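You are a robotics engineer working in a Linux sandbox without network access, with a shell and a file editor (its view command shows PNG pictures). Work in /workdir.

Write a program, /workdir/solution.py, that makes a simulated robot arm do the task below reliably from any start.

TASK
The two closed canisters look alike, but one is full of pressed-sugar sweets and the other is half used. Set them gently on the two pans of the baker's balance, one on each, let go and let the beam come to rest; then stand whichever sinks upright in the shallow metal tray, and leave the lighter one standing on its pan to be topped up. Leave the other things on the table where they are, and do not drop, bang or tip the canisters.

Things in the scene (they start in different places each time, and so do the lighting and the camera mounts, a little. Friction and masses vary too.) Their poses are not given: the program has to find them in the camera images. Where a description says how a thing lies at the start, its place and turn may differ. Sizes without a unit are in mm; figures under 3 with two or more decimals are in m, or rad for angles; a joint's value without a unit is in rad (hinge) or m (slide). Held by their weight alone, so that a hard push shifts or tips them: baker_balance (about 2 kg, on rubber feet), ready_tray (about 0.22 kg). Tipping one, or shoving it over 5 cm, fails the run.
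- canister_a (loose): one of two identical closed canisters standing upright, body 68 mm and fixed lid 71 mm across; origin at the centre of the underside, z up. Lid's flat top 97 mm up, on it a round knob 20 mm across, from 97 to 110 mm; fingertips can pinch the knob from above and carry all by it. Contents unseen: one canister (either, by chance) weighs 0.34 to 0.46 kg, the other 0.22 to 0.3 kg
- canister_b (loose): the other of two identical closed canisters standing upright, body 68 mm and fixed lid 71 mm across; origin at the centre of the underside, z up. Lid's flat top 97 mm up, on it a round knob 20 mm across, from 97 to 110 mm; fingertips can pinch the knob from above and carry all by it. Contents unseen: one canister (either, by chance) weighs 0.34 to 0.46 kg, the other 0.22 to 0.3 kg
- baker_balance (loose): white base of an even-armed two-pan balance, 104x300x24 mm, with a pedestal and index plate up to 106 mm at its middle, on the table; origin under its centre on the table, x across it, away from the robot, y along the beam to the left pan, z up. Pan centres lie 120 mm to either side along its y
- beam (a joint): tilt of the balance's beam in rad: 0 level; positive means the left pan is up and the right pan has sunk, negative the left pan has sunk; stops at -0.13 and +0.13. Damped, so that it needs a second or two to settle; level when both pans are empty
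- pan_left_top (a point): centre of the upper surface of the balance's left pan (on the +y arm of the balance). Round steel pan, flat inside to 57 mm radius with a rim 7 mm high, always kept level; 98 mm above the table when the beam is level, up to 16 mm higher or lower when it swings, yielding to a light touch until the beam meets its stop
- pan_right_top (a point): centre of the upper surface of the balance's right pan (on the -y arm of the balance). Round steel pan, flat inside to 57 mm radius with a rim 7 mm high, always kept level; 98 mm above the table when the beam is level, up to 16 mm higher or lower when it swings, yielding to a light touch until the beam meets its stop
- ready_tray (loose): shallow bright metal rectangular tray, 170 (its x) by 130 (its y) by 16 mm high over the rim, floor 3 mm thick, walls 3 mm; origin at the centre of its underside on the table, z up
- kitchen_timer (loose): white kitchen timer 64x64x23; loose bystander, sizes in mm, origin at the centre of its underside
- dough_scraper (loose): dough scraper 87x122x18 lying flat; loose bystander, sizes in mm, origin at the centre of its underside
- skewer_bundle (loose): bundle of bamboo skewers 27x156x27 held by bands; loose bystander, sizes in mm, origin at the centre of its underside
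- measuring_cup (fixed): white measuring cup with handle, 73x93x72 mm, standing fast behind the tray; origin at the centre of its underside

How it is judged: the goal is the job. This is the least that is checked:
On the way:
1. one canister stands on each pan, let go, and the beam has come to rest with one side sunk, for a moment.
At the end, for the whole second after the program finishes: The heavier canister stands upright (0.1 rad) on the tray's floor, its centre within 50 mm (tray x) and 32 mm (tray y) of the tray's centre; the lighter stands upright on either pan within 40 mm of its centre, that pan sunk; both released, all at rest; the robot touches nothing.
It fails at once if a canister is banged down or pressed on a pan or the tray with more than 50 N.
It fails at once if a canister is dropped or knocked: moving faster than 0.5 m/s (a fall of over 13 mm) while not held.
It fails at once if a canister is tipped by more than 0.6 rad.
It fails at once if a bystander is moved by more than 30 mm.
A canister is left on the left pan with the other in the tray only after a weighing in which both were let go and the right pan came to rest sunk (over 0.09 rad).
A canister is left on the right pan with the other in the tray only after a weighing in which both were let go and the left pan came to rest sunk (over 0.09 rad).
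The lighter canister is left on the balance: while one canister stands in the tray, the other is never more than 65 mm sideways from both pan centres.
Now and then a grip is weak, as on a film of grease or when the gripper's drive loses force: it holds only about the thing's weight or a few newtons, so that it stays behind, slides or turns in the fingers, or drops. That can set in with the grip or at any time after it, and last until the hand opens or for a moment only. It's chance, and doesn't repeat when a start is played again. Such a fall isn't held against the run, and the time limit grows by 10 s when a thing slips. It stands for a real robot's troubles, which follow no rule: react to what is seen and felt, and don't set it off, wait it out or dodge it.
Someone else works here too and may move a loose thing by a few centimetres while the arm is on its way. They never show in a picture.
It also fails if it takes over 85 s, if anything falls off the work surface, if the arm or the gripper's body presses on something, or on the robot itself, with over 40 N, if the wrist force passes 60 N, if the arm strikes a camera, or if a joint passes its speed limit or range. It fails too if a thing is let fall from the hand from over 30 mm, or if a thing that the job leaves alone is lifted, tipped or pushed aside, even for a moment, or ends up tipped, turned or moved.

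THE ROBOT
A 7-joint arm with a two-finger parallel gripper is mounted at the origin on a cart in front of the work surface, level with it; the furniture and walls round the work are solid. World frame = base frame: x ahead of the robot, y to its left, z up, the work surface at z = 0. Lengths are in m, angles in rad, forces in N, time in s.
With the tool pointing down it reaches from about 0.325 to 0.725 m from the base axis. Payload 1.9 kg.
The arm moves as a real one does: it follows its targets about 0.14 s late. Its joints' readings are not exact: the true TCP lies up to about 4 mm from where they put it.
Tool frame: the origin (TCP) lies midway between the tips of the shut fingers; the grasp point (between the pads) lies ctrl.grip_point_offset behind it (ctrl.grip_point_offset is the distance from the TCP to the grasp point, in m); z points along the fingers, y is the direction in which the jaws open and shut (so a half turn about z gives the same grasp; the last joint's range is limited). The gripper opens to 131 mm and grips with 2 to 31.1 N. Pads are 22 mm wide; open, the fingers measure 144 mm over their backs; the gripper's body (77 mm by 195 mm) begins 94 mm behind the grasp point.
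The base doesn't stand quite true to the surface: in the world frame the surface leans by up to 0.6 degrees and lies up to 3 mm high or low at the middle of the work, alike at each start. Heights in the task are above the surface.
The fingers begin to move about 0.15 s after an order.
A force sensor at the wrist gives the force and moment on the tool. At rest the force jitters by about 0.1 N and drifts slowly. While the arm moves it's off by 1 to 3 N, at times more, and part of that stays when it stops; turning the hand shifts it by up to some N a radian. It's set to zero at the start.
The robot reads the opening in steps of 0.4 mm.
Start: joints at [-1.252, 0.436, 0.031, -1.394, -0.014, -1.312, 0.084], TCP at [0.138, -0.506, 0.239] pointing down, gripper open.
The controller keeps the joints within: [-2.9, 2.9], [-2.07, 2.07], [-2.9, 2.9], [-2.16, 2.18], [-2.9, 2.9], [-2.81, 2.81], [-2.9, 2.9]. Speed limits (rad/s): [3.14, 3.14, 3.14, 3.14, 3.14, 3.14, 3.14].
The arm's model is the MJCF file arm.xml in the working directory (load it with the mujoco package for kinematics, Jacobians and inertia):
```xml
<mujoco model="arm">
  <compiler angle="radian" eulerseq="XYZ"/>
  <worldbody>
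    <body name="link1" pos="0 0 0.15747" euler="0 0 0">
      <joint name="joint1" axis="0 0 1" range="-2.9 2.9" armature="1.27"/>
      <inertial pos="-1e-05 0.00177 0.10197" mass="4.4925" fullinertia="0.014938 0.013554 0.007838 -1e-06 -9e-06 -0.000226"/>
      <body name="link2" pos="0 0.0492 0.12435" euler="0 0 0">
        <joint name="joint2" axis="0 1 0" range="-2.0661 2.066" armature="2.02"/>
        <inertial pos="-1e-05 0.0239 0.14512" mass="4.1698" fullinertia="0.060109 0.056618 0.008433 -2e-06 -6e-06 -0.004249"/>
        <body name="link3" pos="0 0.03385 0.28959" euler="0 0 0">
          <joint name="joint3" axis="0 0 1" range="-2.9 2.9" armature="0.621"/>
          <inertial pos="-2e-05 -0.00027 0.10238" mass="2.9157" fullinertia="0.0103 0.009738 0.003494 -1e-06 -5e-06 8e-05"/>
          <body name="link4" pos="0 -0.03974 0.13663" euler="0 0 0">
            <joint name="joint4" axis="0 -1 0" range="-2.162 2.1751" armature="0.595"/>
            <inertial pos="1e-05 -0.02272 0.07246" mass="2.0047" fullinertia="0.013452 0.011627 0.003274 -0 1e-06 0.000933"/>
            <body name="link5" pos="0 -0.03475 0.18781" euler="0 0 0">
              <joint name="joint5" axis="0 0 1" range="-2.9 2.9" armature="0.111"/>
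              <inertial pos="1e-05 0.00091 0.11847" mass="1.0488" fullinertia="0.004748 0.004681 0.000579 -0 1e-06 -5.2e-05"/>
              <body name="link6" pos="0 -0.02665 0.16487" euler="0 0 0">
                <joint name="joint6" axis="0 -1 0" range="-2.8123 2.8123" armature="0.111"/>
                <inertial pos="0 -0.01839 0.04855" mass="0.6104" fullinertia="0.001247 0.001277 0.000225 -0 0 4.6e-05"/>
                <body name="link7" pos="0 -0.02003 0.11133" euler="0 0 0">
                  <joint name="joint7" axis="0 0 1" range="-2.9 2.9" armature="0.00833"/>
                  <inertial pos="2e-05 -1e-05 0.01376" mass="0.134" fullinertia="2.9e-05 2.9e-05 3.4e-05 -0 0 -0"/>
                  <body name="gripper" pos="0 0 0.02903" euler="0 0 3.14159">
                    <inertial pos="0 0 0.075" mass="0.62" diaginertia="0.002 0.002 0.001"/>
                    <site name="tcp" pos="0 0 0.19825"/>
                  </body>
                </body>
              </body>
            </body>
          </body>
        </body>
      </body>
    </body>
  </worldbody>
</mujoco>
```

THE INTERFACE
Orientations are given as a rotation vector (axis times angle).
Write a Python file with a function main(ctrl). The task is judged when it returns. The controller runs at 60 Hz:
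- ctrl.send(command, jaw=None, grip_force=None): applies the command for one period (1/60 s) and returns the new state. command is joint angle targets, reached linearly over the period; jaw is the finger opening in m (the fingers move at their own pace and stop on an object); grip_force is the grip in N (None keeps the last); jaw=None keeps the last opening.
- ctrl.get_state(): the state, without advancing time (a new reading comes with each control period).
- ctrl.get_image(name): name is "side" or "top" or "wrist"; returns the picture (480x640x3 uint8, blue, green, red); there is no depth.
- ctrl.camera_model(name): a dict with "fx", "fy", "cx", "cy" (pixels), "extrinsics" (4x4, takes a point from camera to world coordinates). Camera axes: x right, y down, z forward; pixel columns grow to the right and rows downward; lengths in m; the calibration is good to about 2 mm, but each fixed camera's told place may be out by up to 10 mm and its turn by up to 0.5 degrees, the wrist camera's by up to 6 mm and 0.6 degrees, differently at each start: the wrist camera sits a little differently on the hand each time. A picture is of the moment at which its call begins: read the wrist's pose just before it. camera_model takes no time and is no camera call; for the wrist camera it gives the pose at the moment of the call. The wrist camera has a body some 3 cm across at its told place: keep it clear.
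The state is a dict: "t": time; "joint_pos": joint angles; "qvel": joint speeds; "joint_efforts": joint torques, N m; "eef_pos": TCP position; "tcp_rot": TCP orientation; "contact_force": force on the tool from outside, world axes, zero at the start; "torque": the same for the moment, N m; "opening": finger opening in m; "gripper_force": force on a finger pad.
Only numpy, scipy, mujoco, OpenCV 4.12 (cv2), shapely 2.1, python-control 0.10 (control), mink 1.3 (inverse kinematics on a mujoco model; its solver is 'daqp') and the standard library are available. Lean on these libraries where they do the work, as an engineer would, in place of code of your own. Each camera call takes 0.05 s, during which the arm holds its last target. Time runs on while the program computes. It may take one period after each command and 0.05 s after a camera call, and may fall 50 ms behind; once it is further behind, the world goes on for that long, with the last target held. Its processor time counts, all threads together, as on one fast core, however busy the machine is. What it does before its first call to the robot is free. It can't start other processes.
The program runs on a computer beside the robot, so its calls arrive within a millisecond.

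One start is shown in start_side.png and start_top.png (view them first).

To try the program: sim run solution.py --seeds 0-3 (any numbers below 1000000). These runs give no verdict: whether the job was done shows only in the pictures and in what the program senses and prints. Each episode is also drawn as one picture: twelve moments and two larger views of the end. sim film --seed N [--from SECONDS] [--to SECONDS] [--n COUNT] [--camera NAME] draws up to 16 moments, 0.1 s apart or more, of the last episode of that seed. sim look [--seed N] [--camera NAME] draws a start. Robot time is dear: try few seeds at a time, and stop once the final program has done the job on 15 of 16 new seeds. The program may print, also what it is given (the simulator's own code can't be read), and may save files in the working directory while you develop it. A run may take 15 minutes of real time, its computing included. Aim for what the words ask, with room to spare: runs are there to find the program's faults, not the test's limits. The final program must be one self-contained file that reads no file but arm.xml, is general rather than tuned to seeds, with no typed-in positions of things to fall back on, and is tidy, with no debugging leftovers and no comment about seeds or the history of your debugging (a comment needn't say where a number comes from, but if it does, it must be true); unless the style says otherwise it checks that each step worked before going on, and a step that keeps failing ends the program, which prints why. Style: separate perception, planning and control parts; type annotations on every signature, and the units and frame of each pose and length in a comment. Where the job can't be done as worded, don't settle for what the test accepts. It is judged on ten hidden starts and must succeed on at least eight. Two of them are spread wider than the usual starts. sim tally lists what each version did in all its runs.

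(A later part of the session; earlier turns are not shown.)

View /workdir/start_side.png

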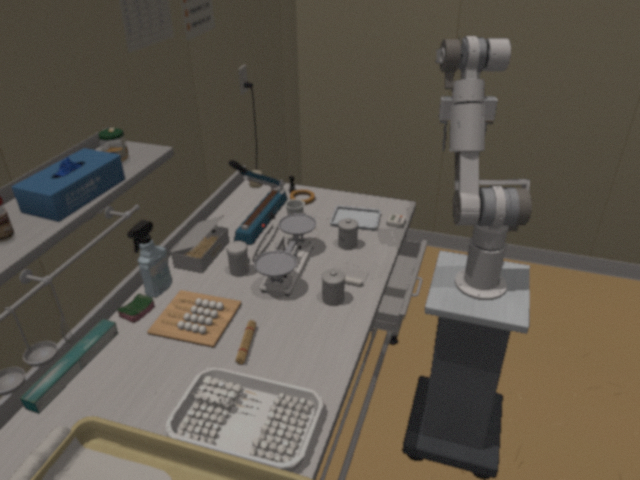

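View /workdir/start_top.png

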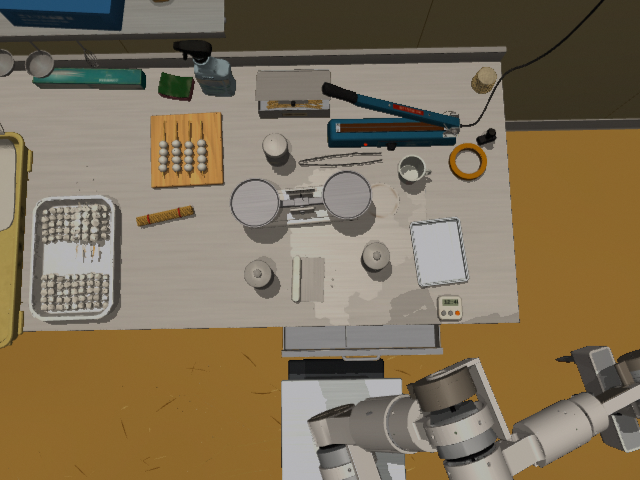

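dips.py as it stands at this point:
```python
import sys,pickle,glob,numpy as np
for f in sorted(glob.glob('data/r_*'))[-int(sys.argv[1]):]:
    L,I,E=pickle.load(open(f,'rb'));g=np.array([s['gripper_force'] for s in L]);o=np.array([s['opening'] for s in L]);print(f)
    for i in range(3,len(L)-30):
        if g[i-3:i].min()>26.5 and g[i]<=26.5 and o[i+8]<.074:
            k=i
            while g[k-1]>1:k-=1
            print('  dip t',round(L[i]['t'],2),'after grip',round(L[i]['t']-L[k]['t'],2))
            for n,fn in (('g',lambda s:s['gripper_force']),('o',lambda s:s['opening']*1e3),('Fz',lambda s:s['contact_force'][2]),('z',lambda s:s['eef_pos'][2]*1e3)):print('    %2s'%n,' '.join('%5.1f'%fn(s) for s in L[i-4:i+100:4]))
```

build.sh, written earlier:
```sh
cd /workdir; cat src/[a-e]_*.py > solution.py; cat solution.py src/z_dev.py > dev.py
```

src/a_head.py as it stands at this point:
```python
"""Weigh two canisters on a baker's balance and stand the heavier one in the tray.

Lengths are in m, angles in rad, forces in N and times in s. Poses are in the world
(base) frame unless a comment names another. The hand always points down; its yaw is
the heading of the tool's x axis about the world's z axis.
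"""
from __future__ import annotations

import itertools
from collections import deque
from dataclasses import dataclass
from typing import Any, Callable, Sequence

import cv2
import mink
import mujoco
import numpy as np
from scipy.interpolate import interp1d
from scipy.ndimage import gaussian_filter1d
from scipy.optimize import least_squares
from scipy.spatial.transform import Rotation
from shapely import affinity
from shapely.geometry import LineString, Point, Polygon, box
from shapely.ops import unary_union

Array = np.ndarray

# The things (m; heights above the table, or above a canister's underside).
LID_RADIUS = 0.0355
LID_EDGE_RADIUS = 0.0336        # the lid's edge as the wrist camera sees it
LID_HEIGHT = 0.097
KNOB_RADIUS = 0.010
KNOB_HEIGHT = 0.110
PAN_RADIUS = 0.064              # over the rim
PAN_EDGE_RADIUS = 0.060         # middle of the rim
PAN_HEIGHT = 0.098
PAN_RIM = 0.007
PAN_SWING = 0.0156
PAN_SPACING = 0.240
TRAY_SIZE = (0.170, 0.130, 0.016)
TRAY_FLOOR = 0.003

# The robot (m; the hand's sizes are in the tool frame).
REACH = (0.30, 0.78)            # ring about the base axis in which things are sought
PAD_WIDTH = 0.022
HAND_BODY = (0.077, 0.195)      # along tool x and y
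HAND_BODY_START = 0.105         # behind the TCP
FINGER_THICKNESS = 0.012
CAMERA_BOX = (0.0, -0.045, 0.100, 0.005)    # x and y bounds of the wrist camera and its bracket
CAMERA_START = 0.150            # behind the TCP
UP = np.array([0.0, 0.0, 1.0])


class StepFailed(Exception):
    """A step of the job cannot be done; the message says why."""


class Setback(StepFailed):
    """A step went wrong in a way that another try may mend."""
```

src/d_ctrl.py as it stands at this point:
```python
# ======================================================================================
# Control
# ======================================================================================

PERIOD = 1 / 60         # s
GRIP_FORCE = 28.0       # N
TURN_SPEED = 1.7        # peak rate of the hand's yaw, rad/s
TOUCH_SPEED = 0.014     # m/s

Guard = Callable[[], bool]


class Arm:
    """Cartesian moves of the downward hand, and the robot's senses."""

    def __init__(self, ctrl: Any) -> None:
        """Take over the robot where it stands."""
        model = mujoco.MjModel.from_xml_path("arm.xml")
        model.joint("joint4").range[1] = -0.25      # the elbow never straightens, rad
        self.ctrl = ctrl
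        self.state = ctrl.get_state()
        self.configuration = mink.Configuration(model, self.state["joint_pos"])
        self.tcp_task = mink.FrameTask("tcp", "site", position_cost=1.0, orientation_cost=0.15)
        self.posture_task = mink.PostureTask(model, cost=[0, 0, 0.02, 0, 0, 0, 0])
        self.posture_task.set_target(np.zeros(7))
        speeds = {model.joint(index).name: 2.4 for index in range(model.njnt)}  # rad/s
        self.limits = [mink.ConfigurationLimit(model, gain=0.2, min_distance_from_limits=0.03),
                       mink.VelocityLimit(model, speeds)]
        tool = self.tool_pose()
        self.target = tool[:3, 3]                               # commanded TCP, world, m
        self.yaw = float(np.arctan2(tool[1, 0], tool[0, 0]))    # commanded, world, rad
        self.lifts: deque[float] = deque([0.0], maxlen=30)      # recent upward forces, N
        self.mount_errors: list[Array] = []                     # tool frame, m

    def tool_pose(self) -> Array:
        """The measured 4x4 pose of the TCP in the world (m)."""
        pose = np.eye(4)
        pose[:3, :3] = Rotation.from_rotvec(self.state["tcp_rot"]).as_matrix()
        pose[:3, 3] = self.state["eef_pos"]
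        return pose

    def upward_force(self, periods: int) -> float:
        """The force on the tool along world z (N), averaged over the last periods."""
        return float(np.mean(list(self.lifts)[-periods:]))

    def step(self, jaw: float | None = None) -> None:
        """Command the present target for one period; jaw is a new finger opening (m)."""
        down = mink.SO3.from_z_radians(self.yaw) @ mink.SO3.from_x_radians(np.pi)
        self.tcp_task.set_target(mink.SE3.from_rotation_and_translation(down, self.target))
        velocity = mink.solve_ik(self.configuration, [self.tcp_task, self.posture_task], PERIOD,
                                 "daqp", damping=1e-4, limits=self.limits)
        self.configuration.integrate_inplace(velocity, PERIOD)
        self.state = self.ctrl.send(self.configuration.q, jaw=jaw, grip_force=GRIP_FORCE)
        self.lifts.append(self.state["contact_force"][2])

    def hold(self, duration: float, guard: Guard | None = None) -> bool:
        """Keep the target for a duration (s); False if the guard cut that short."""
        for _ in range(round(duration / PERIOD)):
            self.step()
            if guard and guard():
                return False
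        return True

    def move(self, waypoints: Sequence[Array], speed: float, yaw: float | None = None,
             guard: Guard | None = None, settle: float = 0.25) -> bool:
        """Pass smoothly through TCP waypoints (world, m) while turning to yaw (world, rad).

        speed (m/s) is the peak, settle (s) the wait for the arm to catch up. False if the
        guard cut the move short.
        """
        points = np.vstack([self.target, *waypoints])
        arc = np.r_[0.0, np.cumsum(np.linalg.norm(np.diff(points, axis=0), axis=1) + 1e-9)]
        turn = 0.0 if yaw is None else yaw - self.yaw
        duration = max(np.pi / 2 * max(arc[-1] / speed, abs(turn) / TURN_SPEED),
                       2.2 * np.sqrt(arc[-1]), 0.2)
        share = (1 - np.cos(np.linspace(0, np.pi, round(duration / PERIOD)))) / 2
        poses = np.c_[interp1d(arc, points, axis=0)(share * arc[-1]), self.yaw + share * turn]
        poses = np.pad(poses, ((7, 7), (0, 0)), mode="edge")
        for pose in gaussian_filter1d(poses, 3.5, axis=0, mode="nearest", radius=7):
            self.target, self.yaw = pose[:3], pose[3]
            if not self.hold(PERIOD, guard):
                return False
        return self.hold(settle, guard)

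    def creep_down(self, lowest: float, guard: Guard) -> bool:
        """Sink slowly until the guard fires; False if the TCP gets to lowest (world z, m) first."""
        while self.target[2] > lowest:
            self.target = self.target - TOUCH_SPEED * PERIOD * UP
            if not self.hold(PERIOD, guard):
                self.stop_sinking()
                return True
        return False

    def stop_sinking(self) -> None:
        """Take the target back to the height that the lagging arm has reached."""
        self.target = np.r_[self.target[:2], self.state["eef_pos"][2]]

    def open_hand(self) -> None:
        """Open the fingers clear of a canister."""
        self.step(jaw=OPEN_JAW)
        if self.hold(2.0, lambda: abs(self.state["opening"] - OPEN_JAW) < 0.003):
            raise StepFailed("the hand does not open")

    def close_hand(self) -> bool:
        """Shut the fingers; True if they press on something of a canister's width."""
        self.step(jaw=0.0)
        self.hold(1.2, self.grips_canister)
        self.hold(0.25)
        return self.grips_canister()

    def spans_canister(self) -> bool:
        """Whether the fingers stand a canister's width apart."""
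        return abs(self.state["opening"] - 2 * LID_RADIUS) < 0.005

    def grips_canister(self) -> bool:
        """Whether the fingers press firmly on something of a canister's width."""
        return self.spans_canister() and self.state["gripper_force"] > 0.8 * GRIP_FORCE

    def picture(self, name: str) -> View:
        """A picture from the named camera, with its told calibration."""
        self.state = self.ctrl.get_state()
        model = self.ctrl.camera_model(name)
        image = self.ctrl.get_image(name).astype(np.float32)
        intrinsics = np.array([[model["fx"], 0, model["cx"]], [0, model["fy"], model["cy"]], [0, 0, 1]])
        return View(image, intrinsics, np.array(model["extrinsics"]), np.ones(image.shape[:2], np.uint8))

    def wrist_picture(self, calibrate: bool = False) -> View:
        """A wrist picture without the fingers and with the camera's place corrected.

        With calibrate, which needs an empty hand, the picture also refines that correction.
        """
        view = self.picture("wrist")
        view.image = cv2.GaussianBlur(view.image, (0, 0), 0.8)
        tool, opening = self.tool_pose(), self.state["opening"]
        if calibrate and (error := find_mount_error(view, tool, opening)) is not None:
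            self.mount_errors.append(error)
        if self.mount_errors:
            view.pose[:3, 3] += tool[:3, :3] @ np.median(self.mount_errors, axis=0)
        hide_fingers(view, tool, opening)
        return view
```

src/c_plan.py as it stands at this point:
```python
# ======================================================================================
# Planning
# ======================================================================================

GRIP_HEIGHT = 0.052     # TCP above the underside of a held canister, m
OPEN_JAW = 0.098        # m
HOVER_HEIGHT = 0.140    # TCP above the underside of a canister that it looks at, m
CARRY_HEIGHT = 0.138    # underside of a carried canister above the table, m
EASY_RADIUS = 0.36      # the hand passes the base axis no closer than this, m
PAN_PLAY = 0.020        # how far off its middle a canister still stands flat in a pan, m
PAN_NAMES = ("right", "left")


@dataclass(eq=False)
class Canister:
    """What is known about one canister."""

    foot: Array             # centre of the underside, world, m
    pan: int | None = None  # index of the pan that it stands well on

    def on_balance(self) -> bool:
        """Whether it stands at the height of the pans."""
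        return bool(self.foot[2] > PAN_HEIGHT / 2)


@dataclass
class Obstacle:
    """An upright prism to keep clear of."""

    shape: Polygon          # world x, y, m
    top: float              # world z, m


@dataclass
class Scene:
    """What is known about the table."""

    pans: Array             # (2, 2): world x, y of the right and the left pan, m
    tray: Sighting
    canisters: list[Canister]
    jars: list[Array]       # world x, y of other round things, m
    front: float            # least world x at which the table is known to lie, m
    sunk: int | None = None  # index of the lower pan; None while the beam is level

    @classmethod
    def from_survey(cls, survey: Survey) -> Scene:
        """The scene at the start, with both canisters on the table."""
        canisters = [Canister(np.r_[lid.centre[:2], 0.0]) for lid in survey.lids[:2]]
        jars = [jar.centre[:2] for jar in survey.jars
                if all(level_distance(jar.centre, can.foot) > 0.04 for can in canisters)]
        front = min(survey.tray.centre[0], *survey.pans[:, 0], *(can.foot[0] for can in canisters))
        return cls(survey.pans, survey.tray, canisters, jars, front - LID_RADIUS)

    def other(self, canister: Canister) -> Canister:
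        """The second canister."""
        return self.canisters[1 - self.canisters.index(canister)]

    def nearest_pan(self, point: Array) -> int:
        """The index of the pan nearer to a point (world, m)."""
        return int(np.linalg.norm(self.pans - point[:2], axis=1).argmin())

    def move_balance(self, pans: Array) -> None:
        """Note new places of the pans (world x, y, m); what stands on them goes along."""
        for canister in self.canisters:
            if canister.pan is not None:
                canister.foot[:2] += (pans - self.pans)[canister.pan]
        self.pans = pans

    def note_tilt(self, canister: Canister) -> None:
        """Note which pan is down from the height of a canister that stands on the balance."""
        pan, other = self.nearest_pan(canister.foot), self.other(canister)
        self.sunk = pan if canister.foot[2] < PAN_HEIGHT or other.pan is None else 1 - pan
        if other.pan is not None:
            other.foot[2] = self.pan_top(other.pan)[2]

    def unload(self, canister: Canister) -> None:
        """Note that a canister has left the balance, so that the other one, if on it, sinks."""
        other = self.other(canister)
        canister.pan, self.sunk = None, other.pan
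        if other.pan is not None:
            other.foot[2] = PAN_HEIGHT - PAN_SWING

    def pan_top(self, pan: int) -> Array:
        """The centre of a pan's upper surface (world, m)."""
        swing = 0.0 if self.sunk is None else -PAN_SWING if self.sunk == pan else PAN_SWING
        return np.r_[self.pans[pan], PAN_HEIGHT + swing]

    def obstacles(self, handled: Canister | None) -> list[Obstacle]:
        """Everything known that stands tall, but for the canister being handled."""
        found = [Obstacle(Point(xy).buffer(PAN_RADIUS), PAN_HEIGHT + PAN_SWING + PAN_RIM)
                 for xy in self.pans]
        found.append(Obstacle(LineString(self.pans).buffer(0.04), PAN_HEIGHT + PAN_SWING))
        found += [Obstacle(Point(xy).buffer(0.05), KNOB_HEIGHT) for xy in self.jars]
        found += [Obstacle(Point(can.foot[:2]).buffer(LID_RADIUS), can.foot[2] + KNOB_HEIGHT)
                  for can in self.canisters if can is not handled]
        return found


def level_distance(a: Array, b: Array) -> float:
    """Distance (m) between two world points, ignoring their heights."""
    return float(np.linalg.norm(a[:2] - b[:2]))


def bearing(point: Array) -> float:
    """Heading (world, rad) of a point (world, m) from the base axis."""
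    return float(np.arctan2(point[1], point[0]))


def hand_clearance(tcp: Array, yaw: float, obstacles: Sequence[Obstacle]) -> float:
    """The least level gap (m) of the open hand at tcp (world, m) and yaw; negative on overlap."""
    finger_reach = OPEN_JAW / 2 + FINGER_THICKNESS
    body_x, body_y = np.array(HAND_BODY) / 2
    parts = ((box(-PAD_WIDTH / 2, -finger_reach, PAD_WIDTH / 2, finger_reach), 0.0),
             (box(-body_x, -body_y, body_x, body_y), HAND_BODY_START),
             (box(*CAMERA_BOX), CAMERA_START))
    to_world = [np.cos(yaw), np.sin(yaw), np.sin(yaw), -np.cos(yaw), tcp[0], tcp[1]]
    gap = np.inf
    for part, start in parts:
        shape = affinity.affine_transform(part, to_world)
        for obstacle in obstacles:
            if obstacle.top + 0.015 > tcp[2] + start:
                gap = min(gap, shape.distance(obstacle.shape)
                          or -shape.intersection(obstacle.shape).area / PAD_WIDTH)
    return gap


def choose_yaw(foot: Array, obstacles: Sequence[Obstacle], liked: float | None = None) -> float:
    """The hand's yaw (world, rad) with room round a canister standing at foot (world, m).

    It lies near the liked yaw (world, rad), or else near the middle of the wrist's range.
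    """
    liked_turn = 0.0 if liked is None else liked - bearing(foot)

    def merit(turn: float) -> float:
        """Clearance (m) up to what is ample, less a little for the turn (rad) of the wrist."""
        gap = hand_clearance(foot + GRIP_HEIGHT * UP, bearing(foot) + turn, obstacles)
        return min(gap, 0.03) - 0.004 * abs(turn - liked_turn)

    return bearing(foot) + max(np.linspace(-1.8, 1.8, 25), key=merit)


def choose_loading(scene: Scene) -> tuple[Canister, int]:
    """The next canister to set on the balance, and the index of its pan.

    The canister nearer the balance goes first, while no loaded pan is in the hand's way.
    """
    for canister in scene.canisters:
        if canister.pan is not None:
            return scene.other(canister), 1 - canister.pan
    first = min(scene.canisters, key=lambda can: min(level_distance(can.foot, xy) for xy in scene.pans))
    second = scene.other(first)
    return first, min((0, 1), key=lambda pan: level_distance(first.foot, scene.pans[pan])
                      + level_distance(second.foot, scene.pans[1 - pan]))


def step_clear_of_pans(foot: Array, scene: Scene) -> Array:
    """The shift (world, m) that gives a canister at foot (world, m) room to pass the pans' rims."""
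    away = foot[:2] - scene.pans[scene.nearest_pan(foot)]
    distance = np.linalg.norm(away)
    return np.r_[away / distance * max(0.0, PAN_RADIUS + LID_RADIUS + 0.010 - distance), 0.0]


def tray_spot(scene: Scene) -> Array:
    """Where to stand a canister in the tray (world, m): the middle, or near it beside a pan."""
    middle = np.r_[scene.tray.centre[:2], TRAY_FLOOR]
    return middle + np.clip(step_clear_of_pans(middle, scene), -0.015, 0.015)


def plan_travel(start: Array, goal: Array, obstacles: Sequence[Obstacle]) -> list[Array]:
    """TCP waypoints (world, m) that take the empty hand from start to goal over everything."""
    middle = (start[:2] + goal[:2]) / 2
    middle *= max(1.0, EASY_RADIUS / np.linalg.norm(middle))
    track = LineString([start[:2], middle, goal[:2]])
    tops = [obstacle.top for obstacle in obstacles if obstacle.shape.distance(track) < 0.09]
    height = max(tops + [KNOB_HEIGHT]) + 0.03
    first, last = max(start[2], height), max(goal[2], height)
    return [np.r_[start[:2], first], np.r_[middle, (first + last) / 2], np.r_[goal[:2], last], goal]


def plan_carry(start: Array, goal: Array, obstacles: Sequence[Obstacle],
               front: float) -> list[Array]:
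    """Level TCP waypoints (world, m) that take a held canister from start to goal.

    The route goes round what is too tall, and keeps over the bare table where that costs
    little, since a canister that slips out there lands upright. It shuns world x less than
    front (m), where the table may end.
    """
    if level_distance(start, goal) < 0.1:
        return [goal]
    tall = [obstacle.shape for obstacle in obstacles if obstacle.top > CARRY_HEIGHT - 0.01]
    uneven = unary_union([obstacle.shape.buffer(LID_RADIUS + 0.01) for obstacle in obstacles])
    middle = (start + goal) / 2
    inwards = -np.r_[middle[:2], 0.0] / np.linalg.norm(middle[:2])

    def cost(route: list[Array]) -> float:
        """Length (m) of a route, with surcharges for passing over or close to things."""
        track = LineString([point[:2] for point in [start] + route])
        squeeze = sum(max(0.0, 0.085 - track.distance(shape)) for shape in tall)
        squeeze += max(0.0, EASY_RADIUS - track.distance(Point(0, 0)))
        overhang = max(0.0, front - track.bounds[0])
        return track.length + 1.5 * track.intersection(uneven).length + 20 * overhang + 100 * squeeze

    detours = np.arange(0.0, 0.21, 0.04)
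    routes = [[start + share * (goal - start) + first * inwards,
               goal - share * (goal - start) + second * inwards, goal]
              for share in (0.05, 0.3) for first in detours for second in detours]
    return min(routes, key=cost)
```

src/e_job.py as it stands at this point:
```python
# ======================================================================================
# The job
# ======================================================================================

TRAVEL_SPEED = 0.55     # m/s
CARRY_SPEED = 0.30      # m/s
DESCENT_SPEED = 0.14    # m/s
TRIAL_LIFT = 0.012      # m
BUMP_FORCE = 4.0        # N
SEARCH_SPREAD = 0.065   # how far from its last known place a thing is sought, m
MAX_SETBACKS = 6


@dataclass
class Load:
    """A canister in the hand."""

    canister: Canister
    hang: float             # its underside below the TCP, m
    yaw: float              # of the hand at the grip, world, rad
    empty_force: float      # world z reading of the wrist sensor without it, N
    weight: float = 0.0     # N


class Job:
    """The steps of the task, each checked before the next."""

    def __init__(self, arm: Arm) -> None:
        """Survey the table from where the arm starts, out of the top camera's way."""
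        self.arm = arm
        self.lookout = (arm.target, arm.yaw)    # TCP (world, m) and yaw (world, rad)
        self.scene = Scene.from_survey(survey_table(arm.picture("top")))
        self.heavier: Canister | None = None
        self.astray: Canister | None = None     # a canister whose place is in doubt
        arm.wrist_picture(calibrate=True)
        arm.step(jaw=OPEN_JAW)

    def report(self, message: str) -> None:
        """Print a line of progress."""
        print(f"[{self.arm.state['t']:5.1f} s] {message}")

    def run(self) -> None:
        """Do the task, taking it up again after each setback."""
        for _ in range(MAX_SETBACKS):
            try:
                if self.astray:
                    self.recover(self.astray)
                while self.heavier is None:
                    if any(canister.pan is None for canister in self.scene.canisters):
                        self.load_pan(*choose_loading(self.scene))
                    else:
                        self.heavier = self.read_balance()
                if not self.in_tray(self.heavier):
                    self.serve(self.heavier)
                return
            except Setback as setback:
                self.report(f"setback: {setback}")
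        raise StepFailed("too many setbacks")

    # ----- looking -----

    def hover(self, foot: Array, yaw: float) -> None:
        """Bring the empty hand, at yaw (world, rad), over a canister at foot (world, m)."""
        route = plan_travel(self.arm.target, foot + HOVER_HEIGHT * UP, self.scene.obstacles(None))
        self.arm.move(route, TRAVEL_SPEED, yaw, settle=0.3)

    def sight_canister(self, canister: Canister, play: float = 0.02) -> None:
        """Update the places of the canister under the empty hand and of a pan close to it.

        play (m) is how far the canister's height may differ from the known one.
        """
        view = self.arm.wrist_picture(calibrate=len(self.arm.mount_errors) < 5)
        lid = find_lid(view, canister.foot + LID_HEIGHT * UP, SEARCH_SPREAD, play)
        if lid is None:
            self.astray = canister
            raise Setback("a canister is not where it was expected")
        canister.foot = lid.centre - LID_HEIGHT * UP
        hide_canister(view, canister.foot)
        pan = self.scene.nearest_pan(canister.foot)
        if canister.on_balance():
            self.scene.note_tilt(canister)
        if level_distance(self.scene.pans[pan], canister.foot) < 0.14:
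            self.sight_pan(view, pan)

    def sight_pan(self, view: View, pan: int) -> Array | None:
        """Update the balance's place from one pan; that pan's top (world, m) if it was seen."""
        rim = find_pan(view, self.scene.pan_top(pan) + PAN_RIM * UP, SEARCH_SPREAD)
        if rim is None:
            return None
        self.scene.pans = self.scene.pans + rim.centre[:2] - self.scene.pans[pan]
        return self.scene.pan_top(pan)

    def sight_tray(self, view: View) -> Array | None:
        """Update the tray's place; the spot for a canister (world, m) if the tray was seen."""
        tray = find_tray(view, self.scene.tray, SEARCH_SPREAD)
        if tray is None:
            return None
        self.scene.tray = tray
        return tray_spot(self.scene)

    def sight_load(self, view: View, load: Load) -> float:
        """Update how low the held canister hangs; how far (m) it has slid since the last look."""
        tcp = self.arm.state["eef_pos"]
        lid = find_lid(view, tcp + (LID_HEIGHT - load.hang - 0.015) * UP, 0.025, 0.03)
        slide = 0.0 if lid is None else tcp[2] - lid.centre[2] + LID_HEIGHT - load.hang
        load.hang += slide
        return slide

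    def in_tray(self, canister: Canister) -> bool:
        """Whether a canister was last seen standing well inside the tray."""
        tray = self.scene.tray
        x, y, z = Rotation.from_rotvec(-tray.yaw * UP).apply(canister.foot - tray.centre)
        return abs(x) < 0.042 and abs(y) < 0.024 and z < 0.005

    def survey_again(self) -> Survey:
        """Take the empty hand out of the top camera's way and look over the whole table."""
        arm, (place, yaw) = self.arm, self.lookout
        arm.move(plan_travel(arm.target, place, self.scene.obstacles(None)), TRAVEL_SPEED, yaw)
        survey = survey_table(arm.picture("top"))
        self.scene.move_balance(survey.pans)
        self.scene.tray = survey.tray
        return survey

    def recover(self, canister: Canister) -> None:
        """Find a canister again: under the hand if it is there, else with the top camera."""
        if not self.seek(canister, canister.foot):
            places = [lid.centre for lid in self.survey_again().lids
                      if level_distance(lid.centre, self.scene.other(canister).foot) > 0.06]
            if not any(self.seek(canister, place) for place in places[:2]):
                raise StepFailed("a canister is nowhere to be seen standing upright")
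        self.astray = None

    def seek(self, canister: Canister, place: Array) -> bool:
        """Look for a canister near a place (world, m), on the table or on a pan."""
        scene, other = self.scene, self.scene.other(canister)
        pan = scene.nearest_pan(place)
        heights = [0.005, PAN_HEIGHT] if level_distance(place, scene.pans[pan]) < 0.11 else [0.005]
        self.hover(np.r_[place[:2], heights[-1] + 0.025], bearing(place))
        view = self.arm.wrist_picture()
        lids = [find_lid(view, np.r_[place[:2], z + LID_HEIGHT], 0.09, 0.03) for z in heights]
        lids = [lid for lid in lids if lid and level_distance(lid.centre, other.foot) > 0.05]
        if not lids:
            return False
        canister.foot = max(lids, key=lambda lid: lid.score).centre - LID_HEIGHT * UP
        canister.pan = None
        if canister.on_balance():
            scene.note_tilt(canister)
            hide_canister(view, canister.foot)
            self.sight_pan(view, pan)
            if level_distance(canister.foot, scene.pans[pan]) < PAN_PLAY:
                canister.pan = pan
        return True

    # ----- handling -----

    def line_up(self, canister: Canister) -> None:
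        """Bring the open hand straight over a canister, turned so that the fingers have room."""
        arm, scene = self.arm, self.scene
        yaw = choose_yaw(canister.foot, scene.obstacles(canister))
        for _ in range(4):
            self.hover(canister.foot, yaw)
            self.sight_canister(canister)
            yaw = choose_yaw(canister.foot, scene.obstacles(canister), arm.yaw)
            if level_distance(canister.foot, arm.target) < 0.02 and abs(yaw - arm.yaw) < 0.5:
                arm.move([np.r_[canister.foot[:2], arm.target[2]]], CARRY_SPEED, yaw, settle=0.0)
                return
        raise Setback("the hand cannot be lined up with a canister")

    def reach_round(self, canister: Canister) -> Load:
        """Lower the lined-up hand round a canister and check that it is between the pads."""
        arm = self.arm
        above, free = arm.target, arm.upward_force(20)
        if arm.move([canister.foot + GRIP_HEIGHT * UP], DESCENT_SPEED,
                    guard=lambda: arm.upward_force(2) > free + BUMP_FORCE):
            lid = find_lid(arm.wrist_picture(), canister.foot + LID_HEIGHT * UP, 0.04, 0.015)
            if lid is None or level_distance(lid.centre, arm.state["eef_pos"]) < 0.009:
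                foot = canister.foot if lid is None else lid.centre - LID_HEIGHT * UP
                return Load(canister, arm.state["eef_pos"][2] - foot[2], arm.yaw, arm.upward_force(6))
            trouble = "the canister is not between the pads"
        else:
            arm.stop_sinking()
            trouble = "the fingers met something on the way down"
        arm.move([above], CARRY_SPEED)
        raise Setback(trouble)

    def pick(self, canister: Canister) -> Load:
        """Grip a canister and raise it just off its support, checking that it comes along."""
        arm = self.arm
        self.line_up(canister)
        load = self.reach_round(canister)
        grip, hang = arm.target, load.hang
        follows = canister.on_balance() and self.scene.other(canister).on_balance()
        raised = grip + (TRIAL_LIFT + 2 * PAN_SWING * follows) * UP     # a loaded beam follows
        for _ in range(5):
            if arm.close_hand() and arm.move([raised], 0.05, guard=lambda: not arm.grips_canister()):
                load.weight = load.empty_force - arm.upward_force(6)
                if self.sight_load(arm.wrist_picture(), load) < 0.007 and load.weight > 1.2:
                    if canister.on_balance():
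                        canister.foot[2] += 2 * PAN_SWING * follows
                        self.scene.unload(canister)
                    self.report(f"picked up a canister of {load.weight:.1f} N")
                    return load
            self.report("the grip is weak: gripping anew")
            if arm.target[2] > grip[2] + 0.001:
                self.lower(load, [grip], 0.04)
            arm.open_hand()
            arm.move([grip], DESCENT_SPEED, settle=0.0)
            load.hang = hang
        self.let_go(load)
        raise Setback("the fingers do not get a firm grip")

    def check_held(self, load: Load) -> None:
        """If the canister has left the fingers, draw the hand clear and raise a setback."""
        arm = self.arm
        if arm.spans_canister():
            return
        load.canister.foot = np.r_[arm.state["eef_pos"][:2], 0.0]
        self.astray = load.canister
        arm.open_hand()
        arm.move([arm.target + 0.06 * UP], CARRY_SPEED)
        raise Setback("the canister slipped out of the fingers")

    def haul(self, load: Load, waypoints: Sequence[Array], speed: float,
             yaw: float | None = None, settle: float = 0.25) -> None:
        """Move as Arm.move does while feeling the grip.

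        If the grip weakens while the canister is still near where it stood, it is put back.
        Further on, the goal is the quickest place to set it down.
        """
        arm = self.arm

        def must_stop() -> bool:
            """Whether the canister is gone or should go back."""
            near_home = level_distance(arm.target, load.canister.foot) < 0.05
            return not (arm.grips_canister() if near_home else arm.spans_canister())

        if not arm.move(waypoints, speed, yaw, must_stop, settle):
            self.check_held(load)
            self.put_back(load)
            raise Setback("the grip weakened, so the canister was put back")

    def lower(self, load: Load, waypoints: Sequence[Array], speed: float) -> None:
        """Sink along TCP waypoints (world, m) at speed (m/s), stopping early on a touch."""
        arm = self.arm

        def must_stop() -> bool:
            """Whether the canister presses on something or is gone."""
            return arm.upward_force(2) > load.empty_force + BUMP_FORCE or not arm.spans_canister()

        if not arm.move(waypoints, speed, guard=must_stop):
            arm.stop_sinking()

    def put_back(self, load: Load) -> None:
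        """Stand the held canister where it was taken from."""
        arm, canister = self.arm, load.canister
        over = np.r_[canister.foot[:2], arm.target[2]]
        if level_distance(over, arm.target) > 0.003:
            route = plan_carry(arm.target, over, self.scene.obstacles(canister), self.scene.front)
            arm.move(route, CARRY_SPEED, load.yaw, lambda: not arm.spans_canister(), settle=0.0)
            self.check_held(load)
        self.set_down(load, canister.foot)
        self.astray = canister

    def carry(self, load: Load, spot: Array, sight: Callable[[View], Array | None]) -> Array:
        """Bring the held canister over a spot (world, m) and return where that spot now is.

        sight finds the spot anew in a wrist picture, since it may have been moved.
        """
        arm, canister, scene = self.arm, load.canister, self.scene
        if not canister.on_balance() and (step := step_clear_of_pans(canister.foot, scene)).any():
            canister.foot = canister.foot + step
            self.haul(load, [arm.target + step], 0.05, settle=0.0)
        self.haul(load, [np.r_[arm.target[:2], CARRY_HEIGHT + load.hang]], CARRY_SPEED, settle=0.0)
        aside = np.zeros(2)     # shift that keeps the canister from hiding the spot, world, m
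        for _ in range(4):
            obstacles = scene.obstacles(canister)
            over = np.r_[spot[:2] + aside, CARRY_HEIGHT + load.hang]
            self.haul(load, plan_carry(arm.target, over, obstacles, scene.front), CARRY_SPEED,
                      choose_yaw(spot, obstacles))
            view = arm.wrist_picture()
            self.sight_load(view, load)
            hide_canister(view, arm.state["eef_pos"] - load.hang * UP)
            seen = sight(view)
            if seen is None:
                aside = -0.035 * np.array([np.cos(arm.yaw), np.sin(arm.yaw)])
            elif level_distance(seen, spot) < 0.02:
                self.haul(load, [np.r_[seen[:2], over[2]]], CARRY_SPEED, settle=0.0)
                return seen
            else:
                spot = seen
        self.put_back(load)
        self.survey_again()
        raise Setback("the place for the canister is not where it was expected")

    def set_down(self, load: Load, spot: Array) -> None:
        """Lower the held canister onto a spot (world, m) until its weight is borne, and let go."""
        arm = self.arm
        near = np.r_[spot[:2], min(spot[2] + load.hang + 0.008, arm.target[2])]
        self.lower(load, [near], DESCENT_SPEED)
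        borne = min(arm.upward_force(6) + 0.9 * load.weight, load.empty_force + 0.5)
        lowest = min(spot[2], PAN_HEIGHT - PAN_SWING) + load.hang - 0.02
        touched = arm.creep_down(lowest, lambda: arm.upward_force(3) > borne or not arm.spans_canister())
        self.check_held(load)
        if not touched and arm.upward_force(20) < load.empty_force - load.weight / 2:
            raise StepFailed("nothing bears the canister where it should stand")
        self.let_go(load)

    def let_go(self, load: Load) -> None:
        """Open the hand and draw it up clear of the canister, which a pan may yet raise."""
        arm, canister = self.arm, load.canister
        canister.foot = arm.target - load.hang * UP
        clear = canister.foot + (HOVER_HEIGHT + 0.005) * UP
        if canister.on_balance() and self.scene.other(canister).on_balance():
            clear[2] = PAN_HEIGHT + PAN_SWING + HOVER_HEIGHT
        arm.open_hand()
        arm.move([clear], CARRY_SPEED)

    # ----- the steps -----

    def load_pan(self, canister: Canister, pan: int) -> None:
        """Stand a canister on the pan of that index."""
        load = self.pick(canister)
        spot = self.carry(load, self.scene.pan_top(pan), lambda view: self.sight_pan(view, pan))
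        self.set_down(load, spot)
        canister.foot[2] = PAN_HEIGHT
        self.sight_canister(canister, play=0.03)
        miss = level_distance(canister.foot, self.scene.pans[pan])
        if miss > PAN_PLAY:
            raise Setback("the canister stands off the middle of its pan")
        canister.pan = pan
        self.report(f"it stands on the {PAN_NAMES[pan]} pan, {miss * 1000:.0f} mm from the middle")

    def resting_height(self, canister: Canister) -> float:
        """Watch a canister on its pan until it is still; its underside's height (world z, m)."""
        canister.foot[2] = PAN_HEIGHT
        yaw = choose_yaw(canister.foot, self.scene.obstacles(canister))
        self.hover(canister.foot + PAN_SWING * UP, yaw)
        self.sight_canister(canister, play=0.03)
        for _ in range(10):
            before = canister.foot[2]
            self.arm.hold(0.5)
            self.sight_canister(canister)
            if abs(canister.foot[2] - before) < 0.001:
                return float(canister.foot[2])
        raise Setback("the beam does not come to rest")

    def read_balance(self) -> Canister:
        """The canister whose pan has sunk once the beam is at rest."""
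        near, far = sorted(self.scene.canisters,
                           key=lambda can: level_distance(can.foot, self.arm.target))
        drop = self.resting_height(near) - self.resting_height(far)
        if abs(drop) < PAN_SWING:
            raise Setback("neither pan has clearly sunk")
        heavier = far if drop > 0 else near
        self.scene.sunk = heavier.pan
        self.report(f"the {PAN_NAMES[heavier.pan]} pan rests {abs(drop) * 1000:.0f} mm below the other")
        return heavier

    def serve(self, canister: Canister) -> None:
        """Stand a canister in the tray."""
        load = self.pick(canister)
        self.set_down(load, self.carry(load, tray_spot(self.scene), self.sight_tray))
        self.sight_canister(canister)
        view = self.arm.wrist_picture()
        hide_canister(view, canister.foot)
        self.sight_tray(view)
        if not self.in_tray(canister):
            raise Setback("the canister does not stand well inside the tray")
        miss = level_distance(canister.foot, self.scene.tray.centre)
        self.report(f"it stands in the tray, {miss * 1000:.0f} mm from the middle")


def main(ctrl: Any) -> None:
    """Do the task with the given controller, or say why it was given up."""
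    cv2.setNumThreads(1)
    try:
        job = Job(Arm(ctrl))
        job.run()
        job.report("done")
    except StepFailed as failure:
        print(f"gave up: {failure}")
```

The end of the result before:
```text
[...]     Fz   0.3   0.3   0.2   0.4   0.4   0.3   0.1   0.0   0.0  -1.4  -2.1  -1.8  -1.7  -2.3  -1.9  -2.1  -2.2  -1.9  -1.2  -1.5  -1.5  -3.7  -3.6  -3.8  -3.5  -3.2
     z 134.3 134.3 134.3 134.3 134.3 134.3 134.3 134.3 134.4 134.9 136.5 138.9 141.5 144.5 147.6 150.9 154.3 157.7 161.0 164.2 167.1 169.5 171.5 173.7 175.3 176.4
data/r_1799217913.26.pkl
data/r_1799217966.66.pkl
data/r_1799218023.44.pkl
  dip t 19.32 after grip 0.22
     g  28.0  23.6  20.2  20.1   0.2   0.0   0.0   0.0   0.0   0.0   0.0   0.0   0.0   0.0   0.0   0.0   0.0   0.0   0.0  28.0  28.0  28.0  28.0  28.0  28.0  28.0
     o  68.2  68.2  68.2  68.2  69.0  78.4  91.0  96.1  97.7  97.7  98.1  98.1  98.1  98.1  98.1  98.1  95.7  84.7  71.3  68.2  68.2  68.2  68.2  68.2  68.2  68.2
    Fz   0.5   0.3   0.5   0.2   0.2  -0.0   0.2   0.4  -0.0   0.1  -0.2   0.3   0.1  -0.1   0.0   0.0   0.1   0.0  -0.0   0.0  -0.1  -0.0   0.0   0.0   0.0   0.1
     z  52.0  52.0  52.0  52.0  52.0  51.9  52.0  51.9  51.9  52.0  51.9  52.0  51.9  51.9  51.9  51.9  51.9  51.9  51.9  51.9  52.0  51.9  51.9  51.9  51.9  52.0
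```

```bash
cd /workdir; python - <<'E'
def sub(f,*pairs):
    s=open(f).read()
    for a,b in pairs:
        assert s.count(a)==1,(f,a,s.count(a)); s=s.replace(a,b)
    open(f,'w').write(s)
sub('src/a_head.py',("LID_RADIUS = 0.0355","BODY_RADIUS = 0.034\nLID_RADIUS = 0.0355"))
sub('src/d_ctrl.py',("> 0.8 * GRIP_FORCE","> 0.92 * GRIP_FORCE"),("2 * LID_RADIUS) < 0.005","2 * BODY_RADIUS) < 0.005"))
sub('src/c_plan.py',("def tray_spot(",'''def has_room(canister: Canister, foot: Array, yaw: float, scene: Scene) -> bool:
    """Whether a hand at yaw (world, rad) can stand the canister on the table at foot (world, m)."""
    obstacles = scene.obstacles(canister)
    return (foot[0] > scene.front
            and level_distance(foot, scene.tray.centre) > np.hypot(*TRAY_SIZE[:2]) / 2 + LID_RADIUS
            and all(thing.shape.distance(Point(foot[:2])) > LID_RADIUS + 0.02 for thing in obstacles)
            and hand_clearance(foot + GRIP_HEIGHT * UP, yaw, obstacles) > 0.005)


def tray_spot('''))
s=open('src/e_job.py').read()
a=s.index('    def haul(');b=s.index('    def lower(')
s=s[:a]+'''    def haul(self, load: Load, waypoints: Sequence[Array], speed: float,
             yaw: float | None = None, settle: float = 0.0) -> bool:
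        """Move as Arm.move does, and in its units, while feeling the grip.

        If the grip weakens, the canister is put down: back where it stood if that is near,
        else right below if it slides and there is room. Failing both, the move ends with
        False and the canister has to be carried on as it hangs.
        """
        arm, canister = self.arm, load.canister
        held = arm.spans_canister if load.weakened else arm.grips_canister
        if arm.move(waypoints, speed, yaw, lambda: not held(), settle):
            return True
        self.check_held(load)
        if level_distance(arm.target, canister.foot) > 0.05:
            load.weakened = True
            below = np.r_[arm.target[:2], 0.0]
            slides = self.sight_load(arm.wrist_picture(), load) > SLIDE_LIMIT
            if not (slides and has_room(canister, below, arm.yaw, self.scene)):
                return False
            canister.foot = below
        self.put_back(load)
        raise Setback("the grip weakened, so the canister was put down")

'''+s[b:]
a=s.index("        self.haul(load, [np.r_[arm.target[:2], CARRY_HEIGHT");b=s.index("        borne = min(")
s=s[:a]+'''        aside = np.zeros(2)     # shift that keeps the canister from hiding the spot, world, m
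        for _ in range(5):
            obstacles = scene.obstacles(canister)
            over = np.r_[spot[:2] + aside, CARRY_HEIGHT + load.hang]
            if over[2] > arm.target[2] + 0.004:
                self.haul(load, [np.r_[arm.target[:2], over[2]]], CARRY_SPEED)
            route = plan_carry(arm.target, over, obstacles, scene.front)
            if not self.haul(load, route, CARRY_SPEED, choose_yaw(spot, obstacles), settle=0.25):
                continue
            seen = sight(self.view_past(load))
            if seen is None:
                aside = -0.035 * np.array([np.cos(arm.yaw), np.sin(arm.yaw)])
            elif level_distance(seen, spot) > 0.02:
                spot = seen
            else:
                self.haul(load, [np.r_[seen[:2], over[2]]], CARRY_SPEED)
                self.approach(load, seen)
                spot = sight(self.view_past(load))
                if spot is None or level_distance(seen, spot) < 0.014:
                    return seen
        self.put_back(load)
        self.survey_again()
        raise Setback("the place for the canister is not where it was expected")

    def approach(self, load: Load, spot: Array) -> None:
        """Lower the held canister to just above a spot (world, m)."""
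        height = min(spot[2] + load.hang + 0.008, self.arm.target[2])
        self.lower(load, [np.r_[spot[:2], height]], DESCENT_SPEED)
        self.check_held(load)

    def set_down(self, load: Load, spot: Array) -> None:
        """Ease the held canister onto a spot (world, m) until its weight is borne, and let go."""
        arm = self.arm
'''+s[b:]
open('src/e_job.py','w').write(s)
sub('src/e_job.py',
("0.05, settle=0.0)\n        aside","0.05)\n        aside"),
("Bring the held canister over a spot (world, m) and return where that spot now is.","Bring the held canister to just above a spot (world, m); where that spot now is."),
("        self.set_down(load, canister.foot)\n","        self.approach(load, canister.foot)\n        self.set_down(load, canister.foot)\n"),
('''        over = np.r_[canister.foot[:2], arm.target[2]]
        if level_distance(over, arm.target) > 0.003:
''','''        over = np.r_[canister.foot[:2], arm.target[2]]
        if level_distance(over, arm.target) > 0.05:
            over[2] = CARRY_HEIGHT + load.hang
            arm.move([np.r_[arm.target[:2], over[2]]], CARRY_SPEED, settle=0.0)
        if level_distance(over, arm.target) > 0.003:
'''),
("Stand the held canister where it was taken from.","Stand the held canister at its own place again."),
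("load) < 0.007 and load.weight > 1.2:","load) < SLIDE_LIMIT and load.weight > 1.2:"),
("BUMP_FORCE = ","SLIDE_LIMIT = 0.007     # m\nBUMP_FORCE = "),
("    weight: float = 0.0     # N\n","    weight: float = 0.0     # N\n    weakened: bool = False  # whether the grip has given way during the carry\n"),
("    def in_tray(",'''    def view_past(self, load: Load) -> View:
        """A wrist picture without the held canister."""
        view = self.arm.wrist_picture()
        self.sight_load(view, load)
        hide_canister(view, self.arm.state["eef_pos"] - load.hang * UP)
        return view

    def in_tray('''),
("self.scene.pans = self.scene.pans + rim.centre[:2] - self.scene.pans[pan]","self.scene.move_balance(self.scene.pans + rim.centre[:2] - self.scene.pans[pan])"),
("        touched = arm.creep_down(lowest, lambda: arm.upward_force(3) > borne or not arm.spans_canister())","        touched = arm.creep_down(\n            lowest, lambda: arm.upward_force(3) > borne or not arm.spans_canister())"))
E
sh build.sh; sim run dev.py --seeds 32-33; python dips.py 2; python show.py | grep -v mount | tail -32
```

View /workdir/m1.png

```text
seed 32: ran (46.98 s, 2.92 s of it while the program computed)
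  peaks (forces smoothed over 0.04 s; joint_speed as a share of its limit): {'wrist_N': 5.19, 'joint_speed': 0.41}
  printed:
    [  7.3 s] picked up a canister of 4.7 N
    [ 15.1 s] it stands on the right pan, 1 mm from the middle
    [ 20.8 s] picked up a canister of 2.9 N
    [ 27.4 s] it stands on the left pan, 1 mm from the middle
    [ 31.4 s] the right pan rests 30 mm below the other
    [ 36.9 s] picked up a canister of 4.2 N
    [ 45.5 s] it stands in the tray, 11 mm from the middle
    [ 45.5 s] done
    data/r_1799218359.77.pkl
seed 33: ran (46.08 s, 2.88 s of it while the program computed)
  peaks (forces smoothed over 0.04 s; joint_speed as a share of its limit): {'wrist_N': 5.23, 'joint_speed': 0.37}; upsets: ['baker_balance was moved 18 mm at 2.9 s']
  printed:
    [  7.1 s] picked up a canister of 4.5 N
    [ 14.7 s] it stands on the right pan, 2 mm from the middle
    [ 20.5 s] picked up a canister of 2.4 N
    [ 27.2 s] it stands on the left pan, 1 mm from the middle
    [ 31.2 s] the right pan rests 30 mm below the other
    [ 36.8 s] picked up a canister of 4.1 N
    [ 44.6 s] it stands in the tray, 5 mm from the middle
    [ 44.6 s] done
    data/r_1799218357.14.pkl
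seed 32 drawn, picture: /workdir/pics/film_16_32.png
seed 33 drawn, picture: /workdir/pics/film_16_33.png
2 run
data/r_1799218357.14.pkl
data/r_1799218359.77.pkl
11.3 img6 find_pan (array([510.8, -99.8, 105. ]), 0.91)
15.1 img7 find_lid (array([511.3, -98.3, 179.3]), 0.91)
15.1 img7 find_pan (array([512.2, -98.4,  89.4]), 0.93)
17.2 img8 find_lid (array([420.2, 198. ,  94.8]), 0.96)
19.3 img9 find_lid (array([420.7, 196.9,  90.5]), 0.92)
20.8 img10 find_lid (array([419.8, 198.2, 102.2]), 0.92)
23.4 img11 find_lid (array([597.3, 125.6, 233.8]), 0.93)
23.4 img11 find_pan (array([594.3, 125.3, 120.6]), 0.92)
24.8 img12 find_lid (array([594.3, 125.8, 218.6]), 0.93)
24.8 img12 find_pan (array([595.7, 125.5, 120.6]), 0.91)
27.4 img13 find_lid (array([594.4, 126. , 210.9]), 0.88)
27.4 img13 find_pan (array([594.7, 124.5, 120.6]), 0.95)
28.3 img14 find_lid (array([594.3, 126. , 210.8]), 0.88)
28.3 img14 find_pan (array([594.9, 124.7, 120.6]), 0.96)
29.0 img15 find_lid (array([594.4, 125.9, 210.8]), 0.87)
29.0 img15 find_pan (array([593.9, 124.9, 120.6]), 0.96)
30.7 img16 find_lid (array([511.1, -98.2, 180.6]), 0.89)
30.7 img16 find_pan (array([512.2, -97.2,  89.4]), 0.91)
31.4 img17 find_lid (array([511.1, -98.2, 180.5]), 0.89)
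31.4 img17 find_pan (array([512.4, -97. ,  89.4]), 0.93)
32.4 img18 find_lid (array([511.3, -98.2, 179.3]), 0.92)
32.4 img18 find_pan (array([512.6, -98. ,  89.4]), 0.93)
34.5 img19 find_lid (array([511.3, -98.6, 175.5]), 0.92)
36.9 img20 find_lid (array([511.1, -98.8, 218.4]), 0.91)
39.1 img21 find_lid (array([ 450.6, -221.3,  235.3]), 0.82)
39.1 img21 find_tray (array([ 456., -242.,   14.]), 0.94)
40.1 img22 find_lid (array([ 456.3, -241.5,  235. ]), 0.88)
40.1 img22 find_tray (array([ 456., -242.,   14.]), 0.92)
42.7 img23 find_lid (array([ 456.8, -241.8,  108.3]), 0.87)
42.7 img23 find_tray (array([ 456., -242.,   14.]), 0.9)
45.4 img24 find_lid (array([ 456.4, -242.9,   99.7]), 0.87)
45.5 img25 find_tray (array([ 456., -254.,   14.]), 0.87)
```

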